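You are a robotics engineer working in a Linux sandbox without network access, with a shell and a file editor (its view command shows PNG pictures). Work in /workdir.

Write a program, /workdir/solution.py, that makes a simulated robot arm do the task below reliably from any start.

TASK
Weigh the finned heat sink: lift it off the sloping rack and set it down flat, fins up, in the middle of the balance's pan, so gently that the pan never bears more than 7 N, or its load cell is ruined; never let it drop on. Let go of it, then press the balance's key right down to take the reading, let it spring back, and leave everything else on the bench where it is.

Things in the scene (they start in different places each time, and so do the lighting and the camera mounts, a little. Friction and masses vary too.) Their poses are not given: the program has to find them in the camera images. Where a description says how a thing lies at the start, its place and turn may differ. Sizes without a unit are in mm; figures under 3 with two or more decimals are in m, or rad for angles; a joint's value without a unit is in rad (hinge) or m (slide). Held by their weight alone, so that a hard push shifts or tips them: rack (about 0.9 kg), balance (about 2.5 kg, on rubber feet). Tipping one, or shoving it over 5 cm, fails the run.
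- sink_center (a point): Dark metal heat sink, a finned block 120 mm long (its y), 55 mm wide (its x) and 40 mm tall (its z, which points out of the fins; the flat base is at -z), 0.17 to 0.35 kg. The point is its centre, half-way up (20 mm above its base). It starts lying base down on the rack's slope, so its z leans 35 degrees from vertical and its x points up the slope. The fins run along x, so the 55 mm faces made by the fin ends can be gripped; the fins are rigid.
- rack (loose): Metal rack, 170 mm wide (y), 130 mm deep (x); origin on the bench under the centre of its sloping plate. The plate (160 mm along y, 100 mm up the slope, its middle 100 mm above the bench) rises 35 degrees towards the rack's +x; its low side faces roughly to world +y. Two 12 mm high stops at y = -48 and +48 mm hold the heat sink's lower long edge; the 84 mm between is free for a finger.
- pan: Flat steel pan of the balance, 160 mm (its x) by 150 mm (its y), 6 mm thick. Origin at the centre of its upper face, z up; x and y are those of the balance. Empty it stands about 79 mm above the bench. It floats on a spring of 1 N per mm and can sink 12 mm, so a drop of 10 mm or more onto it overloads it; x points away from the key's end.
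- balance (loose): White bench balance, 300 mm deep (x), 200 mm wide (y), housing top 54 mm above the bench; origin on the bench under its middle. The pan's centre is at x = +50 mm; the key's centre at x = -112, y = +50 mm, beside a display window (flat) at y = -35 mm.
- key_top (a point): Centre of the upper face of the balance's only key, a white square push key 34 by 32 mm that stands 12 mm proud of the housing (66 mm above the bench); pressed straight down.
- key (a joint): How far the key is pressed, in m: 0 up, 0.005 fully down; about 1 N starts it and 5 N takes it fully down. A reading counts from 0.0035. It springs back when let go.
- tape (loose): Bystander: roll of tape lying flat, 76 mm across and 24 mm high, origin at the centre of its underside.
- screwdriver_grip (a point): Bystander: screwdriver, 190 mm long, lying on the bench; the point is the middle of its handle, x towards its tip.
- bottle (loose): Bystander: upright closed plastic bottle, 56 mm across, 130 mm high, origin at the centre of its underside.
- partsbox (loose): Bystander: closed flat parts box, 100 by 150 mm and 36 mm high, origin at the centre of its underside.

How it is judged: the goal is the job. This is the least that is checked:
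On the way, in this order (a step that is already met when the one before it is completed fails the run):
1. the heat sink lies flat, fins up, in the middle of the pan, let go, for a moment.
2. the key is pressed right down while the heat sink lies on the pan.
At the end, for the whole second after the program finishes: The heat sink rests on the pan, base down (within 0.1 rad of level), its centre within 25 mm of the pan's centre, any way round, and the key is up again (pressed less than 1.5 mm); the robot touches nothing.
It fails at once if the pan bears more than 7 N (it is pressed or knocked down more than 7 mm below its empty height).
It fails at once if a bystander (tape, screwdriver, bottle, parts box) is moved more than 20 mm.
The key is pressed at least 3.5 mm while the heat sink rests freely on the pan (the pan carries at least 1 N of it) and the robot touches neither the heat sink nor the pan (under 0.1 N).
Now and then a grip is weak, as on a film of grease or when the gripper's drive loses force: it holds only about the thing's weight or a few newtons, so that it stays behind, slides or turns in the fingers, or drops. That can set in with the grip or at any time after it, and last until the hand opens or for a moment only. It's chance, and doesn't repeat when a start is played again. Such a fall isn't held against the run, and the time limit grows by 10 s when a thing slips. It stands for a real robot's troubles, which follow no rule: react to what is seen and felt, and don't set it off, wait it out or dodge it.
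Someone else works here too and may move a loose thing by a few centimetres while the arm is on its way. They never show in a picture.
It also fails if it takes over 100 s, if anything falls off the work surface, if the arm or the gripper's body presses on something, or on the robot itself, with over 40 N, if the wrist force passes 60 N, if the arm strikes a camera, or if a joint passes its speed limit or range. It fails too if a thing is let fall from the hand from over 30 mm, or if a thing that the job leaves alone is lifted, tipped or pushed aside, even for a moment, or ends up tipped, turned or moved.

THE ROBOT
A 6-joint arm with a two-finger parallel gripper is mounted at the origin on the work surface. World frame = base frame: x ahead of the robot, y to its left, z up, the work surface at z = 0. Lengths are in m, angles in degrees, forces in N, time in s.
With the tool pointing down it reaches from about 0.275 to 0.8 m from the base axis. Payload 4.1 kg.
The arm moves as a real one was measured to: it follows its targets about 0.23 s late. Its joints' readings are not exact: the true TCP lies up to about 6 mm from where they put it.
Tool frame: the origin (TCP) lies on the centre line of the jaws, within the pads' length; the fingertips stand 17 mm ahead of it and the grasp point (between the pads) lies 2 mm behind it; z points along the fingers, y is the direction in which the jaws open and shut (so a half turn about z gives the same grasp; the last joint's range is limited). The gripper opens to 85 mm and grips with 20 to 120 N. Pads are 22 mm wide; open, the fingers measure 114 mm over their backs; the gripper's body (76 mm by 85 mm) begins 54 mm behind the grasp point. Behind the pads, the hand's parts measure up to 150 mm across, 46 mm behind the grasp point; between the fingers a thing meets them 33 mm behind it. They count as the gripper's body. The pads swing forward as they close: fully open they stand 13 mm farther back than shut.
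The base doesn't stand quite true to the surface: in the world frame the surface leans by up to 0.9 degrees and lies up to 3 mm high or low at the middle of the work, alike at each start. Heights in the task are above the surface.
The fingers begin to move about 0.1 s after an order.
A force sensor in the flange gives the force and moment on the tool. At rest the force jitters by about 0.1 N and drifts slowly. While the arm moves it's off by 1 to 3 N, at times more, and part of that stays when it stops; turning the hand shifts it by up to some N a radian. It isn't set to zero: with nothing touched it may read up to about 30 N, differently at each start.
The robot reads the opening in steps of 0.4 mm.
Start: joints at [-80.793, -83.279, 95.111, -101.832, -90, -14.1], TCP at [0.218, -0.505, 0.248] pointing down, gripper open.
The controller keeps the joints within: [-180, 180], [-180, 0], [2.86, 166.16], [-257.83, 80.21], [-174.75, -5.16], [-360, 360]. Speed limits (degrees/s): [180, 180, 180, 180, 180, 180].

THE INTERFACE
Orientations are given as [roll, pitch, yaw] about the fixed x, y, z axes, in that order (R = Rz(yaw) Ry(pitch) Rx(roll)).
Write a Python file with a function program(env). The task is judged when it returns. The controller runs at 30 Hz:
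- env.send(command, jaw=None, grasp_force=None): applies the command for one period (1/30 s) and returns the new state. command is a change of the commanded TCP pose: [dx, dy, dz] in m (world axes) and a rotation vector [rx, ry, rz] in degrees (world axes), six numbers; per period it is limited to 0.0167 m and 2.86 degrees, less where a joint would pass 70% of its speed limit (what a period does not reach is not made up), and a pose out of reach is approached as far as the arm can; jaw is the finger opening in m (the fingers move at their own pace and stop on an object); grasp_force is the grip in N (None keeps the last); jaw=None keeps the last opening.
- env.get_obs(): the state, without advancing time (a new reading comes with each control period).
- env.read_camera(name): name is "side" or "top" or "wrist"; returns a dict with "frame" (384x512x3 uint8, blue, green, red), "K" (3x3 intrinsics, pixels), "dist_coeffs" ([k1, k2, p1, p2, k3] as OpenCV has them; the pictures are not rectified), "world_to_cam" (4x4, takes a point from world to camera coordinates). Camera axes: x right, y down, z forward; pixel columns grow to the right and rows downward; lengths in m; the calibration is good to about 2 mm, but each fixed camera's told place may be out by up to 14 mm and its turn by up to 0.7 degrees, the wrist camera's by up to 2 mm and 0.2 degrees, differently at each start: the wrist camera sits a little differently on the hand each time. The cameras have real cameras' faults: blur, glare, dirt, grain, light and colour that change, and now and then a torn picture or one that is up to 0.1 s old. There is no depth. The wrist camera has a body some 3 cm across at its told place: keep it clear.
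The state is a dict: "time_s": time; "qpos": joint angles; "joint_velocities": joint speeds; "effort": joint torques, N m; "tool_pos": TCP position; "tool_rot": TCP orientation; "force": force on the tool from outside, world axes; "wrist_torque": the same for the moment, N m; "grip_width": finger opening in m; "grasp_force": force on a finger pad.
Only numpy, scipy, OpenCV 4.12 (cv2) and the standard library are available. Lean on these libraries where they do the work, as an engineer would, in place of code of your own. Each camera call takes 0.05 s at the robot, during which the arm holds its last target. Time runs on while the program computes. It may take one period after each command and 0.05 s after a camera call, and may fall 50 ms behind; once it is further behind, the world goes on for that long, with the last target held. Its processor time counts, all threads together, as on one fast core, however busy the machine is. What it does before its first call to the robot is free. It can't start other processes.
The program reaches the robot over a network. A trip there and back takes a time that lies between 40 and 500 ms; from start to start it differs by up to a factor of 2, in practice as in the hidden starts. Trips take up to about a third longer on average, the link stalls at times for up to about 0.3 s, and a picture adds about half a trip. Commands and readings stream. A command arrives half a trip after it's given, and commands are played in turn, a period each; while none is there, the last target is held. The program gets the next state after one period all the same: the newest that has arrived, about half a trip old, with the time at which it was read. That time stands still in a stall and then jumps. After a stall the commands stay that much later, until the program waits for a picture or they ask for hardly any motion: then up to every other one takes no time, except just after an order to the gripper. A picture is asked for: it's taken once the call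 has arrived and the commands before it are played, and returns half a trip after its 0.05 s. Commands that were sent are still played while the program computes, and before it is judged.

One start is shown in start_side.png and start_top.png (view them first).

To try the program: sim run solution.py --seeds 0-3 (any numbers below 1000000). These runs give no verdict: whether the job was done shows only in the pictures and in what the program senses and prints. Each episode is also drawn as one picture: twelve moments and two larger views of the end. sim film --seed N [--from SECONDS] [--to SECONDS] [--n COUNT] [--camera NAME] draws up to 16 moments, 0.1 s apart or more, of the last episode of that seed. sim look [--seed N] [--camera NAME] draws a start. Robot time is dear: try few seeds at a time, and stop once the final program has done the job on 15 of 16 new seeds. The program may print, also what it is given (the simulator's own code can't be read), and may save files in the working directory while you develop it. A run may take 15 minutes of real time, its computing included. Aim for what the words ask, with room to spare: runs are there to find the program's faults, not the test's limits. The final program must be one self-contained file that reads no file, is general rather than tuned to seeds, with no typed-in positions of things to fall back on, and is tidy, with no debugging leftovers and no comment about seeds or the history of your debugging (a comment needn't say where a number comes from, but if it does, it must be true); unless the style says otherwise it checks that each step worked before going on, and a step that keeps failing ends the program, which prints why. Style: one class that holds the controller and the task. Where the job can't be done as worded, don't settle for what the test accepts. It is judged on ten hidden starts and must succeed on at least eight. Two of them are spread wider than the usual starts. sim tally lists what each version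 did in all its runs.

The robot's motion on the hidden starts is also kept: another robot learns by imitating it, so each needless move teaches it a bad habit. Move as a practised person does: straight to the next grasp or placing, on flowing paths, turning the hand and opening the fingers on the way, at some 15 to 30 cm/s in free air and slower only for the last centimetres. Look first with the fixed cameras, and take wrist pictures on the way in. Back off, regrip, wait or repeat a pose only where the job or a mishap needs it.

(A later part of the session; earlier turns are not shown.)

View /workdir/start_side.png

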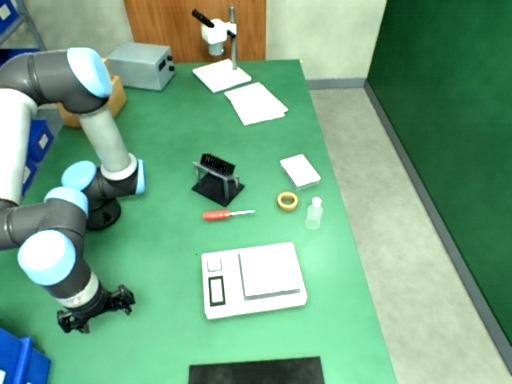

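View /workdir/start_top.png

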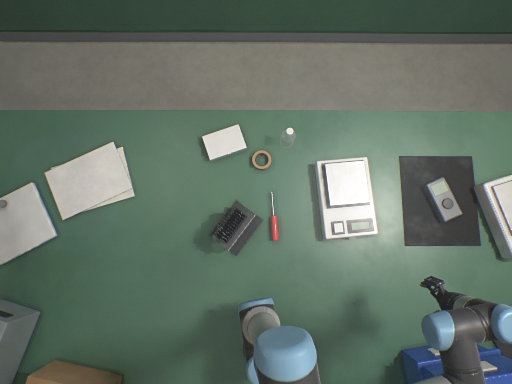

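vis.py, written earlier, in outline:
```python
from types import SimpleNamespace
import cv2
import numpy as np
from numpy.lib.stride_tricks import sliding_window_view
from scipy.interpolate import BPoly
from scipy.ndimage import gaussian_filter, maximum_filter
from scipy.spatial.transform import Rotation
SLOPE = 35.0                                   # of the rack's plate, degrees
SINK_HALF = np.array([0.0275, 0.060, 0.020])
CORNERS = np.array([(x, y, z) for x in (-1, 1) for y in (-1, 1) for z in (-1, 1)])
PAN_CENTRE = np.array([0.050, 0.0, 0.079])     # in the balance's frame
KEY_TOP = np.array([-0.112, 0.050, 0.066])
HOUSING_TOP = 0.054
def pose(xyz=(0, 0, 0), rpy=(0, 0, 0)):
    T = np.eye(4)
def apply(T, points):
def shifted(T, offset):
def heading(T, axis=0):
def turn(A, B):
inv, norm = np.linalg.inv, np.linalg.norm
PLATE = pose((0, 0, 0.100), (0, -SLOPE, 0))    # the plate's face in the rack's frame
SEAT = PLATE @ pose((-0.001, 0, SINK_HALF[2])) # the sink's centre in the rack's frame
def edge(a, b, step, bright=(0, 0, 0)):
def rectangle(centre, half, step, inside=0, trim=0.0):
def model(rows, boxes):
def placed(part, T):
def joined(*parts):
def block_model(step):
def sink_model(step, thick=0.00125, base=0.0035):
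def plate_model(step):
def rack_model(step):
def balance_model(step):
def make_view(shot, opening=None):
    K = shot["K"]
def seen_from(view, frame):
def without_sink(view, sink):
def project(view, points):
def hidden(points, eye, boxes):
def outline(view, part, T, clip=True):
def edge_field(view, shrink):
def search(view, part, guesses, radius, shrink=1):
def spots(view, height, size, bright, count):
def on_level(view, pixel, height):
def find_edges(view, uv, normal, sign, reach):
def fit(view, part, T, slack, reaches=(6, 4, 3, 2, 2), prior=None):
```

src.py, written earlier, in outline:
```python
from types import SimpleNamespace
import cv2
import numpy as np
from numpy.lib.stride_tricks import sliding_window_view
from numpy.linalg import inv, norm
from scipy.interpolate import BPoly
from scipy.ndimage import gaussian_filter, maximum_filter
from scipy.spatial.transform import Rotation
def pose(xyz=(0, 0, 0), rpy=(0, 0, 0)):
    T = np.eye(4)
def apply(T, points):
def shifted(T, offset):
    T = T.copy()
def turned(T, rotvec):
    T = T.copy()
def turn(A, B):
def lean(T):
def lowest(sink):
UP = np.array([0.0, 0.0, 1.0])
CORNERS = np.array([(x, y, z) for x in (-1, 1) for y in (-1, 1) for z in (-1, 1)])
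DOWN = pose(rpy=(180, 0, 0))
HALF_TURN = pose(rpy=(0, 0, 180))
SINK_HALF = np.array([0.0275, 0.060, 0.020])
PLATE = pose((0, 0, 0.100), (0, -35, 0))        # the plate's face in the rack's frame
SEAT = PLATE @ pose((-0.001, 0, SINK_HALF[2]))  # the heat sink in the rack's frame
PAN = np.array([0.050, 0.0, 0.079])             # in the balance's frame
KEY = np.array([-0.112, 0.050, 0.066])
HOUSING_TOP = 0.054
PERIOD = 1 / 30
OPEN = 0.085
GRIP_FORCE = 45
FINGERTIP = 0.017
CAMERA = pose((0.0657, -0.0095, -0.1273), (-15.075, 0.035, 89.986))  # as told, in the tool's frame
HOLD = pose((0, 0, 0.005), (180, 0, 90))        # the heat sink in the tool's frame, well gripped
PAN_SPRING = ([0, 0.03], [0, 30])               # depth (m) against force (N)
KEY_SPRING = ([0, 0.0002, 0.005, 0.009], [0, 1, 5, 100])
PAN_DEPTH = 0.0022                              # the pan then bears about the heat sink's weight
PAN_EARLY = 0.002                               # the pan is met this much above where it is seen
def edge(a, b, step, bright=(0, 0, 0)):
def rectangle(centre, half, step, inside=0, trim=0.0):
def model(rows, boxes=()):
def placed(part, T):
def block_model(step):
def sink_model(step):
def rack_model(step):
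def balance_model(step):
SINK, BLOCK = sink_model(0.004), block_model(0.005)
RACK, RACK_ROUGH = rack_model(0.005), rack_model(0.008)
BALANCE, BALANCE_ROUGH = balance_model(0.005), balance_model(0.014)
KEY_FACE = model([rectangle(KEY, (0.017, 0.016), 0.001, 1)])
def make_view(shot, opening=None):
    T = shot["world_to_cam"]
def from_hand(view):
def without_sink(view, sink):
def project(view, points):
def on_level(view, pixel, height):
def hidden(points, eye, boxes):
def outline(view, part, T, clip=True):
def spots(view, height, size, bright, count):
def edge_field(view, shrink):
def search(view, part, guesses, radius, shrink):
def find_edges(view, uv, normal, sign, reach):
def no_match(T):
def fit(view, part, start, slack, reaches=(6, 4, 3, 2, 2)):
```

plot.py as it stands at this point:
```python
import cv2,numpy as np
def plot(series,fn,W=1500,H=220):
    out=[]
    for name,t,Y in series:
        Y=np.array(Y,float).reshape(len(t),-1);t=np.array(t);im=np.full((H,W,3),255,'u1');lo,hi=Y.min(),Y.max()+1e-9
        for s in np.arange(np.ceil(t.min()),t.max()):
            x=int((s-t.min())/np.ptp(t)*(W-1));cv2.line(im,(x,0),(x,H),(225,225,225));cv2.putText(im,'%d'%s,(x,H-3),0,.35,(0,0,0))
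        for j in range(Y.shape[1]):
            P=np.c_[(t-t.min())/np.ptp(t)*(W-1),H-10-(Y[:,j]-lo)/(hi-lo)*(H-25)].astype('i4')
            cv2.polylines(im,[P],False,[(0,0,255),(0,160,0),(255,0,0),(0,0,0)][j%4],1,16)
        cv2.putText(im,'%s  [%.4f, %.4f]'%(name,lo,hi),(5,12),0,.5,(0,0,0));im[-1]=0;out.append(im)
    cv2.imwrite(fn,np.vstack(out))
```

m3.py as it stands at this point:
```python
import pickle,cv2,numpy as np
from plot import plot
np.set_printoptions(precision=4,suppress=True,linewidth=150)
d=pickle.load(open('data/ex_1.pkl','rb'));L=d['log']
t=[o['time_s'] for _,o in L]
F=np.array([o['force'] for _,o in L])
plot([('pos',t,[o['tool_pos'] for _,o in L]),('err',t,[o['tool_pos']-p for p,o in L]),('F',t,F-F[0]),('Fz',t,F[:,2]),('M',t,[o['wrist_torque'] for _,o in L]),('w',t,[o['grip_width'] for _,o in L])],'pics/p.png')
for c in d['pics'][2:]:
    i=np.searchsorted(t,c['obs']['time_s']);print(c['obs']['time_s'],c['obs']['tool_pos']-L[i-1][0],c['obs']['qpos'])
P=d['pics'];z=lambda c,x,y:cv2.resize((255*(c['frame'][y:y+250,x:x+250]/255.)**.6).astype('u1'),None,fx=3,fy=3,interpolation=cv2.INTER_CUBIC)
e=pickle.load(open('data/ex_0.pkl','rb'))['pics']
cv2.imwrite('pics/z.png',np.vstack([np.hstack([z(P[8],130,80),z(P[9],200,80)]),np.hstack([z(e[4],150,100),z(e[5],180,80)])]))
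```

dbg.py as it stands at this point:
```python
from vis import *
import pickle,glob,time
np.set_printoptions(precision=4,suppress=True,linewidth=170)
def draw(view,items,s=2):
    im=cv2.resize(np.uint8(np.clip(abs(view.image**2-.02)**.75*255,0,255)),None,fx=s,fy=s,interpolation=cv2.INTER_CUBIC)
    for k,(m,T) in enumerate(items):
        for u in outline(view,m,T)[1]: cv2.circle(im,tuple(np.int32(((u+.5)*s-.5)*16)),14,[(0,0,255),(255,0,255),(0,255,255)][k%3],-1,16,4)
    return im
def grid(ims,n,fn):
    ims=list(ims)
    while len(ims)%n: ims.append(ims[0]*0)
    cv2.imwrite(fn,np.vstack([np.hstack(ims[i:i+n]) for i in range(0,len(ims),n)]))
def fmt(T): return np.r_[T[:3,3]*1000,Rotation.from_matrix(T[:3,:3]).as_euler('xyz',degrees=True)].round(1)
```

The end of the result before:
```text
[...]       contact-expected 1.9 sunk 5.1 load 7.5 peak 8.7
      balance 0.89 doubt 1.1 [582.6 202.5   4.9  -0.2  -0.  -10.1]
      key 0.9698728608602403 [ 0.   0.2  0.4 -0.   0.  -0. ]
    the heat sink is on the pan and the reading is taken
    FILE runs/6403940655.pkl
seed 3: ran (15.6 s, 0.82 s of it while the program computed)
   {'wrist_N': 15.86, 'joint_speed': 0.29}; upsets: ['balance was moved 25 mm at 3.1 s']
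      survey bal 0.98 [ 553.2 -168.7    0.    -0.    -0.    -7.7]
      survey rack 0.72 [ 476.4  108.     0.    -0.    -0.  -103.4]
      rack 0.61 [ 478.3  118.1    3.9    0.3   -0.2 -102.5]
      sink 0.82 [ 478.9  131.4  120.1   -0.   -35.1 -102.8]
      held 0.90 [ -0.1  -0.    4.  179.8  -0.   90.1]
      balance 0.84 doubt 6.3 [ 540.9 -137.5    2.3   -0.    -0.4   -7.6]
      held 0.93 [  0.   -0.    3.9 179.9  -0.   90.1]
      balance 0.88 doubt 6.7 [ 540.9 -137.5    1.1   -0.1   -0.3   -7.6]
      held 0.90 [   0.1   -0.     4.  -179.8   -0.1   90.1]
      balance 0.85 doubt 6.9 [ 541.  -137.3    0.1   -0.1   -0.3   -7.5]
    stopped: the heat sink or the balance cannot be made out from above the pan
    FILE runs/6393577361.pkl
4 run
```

```bash
cd /workdir; sed -i 's/from vis import/from src import/' dbg.py; cat > v5.py <<'E'
from dbg import *
from plot import plot
d=pickle.load(open('runs/6393577361.pkl','rb'));ims=[]
for p in d['pics'][2:4]:
    v=make_view(p,.054);w=without_sink(v,inv(v.T)@inv(CAMERA)@HOLD);f=fit(w,BALANCE,pose((.541,-.1375,.004),(0,0,-7.6)),(0.05, 0.05, 0.008, 0.6, 0.6, 10));print(f)
    im=draw(w,[(BALANCE,f.pose)]);im[cv2.resize(w.free,None,fx=2,fy=2)==0,0]=160;ims.append(im)
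d=pickle.load(open('runs/6404717513.pkl','rb'))
for p in d['pics'][2:4]:
    v=make_view(p,p['obs']['grip_width']);ims.append(draw(v,[(BALANCE,pose((.6081,-.166,.005),(0,0,-2)))]))
grid(ims,2,'pics/z.png')
O=[o for _,_,o in d['log']];t=np.array([o['time_s'] for o in O]);F=np.array([o['force'] for o in O]);P=np.array([o['tool_pos'] for o in O])
plot([('F',t,F),('P',t,P),('z',t,np.clip(P[:,2],0,.13)),('w, gf',t,[(o['grip_width']*1e3,o['grasp_force']) for o in O]),('v',t,norm(np.array([c[:3] for c,_,_ in d['log']]),axis=1)*30)],'pics/p.png')
E
python3 v5.py
```

View /workdir/pics/z.png

View /workdir/pics/p.png

```text
namespace(pose=array([[ 0.9913,  0.1316, -0.0069,  0.5407],
       [-0.1316,  0.9913,  0.0025, -0.1389],
       [ 0.0072, -0.0015,  1.    ,  0.005 ],
       [ 0.    ,  0.    ,  0.    ,  1.    ]]), share=np.float64(0.890208238857127), evidence=np.float64(89.71165230628327), doubt=np.float64(0.0010155898980679446))
namespace(pose=array([[ 0.9912,  0.1322, -0.0053,  0.5406],
       [-0.1321,  0.9912,  0.0038, -0.1394],
       [ 0.0057, -0.003 ,  1.    ,  0.0054],
       [ 0.    ,  0.    ,  0.    ,  1.    ]]), share=np.float64(0.8974514743367749), evidence=np.float64(84.24065788148528), doubt=np.float64(0.006507961698256287))
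```

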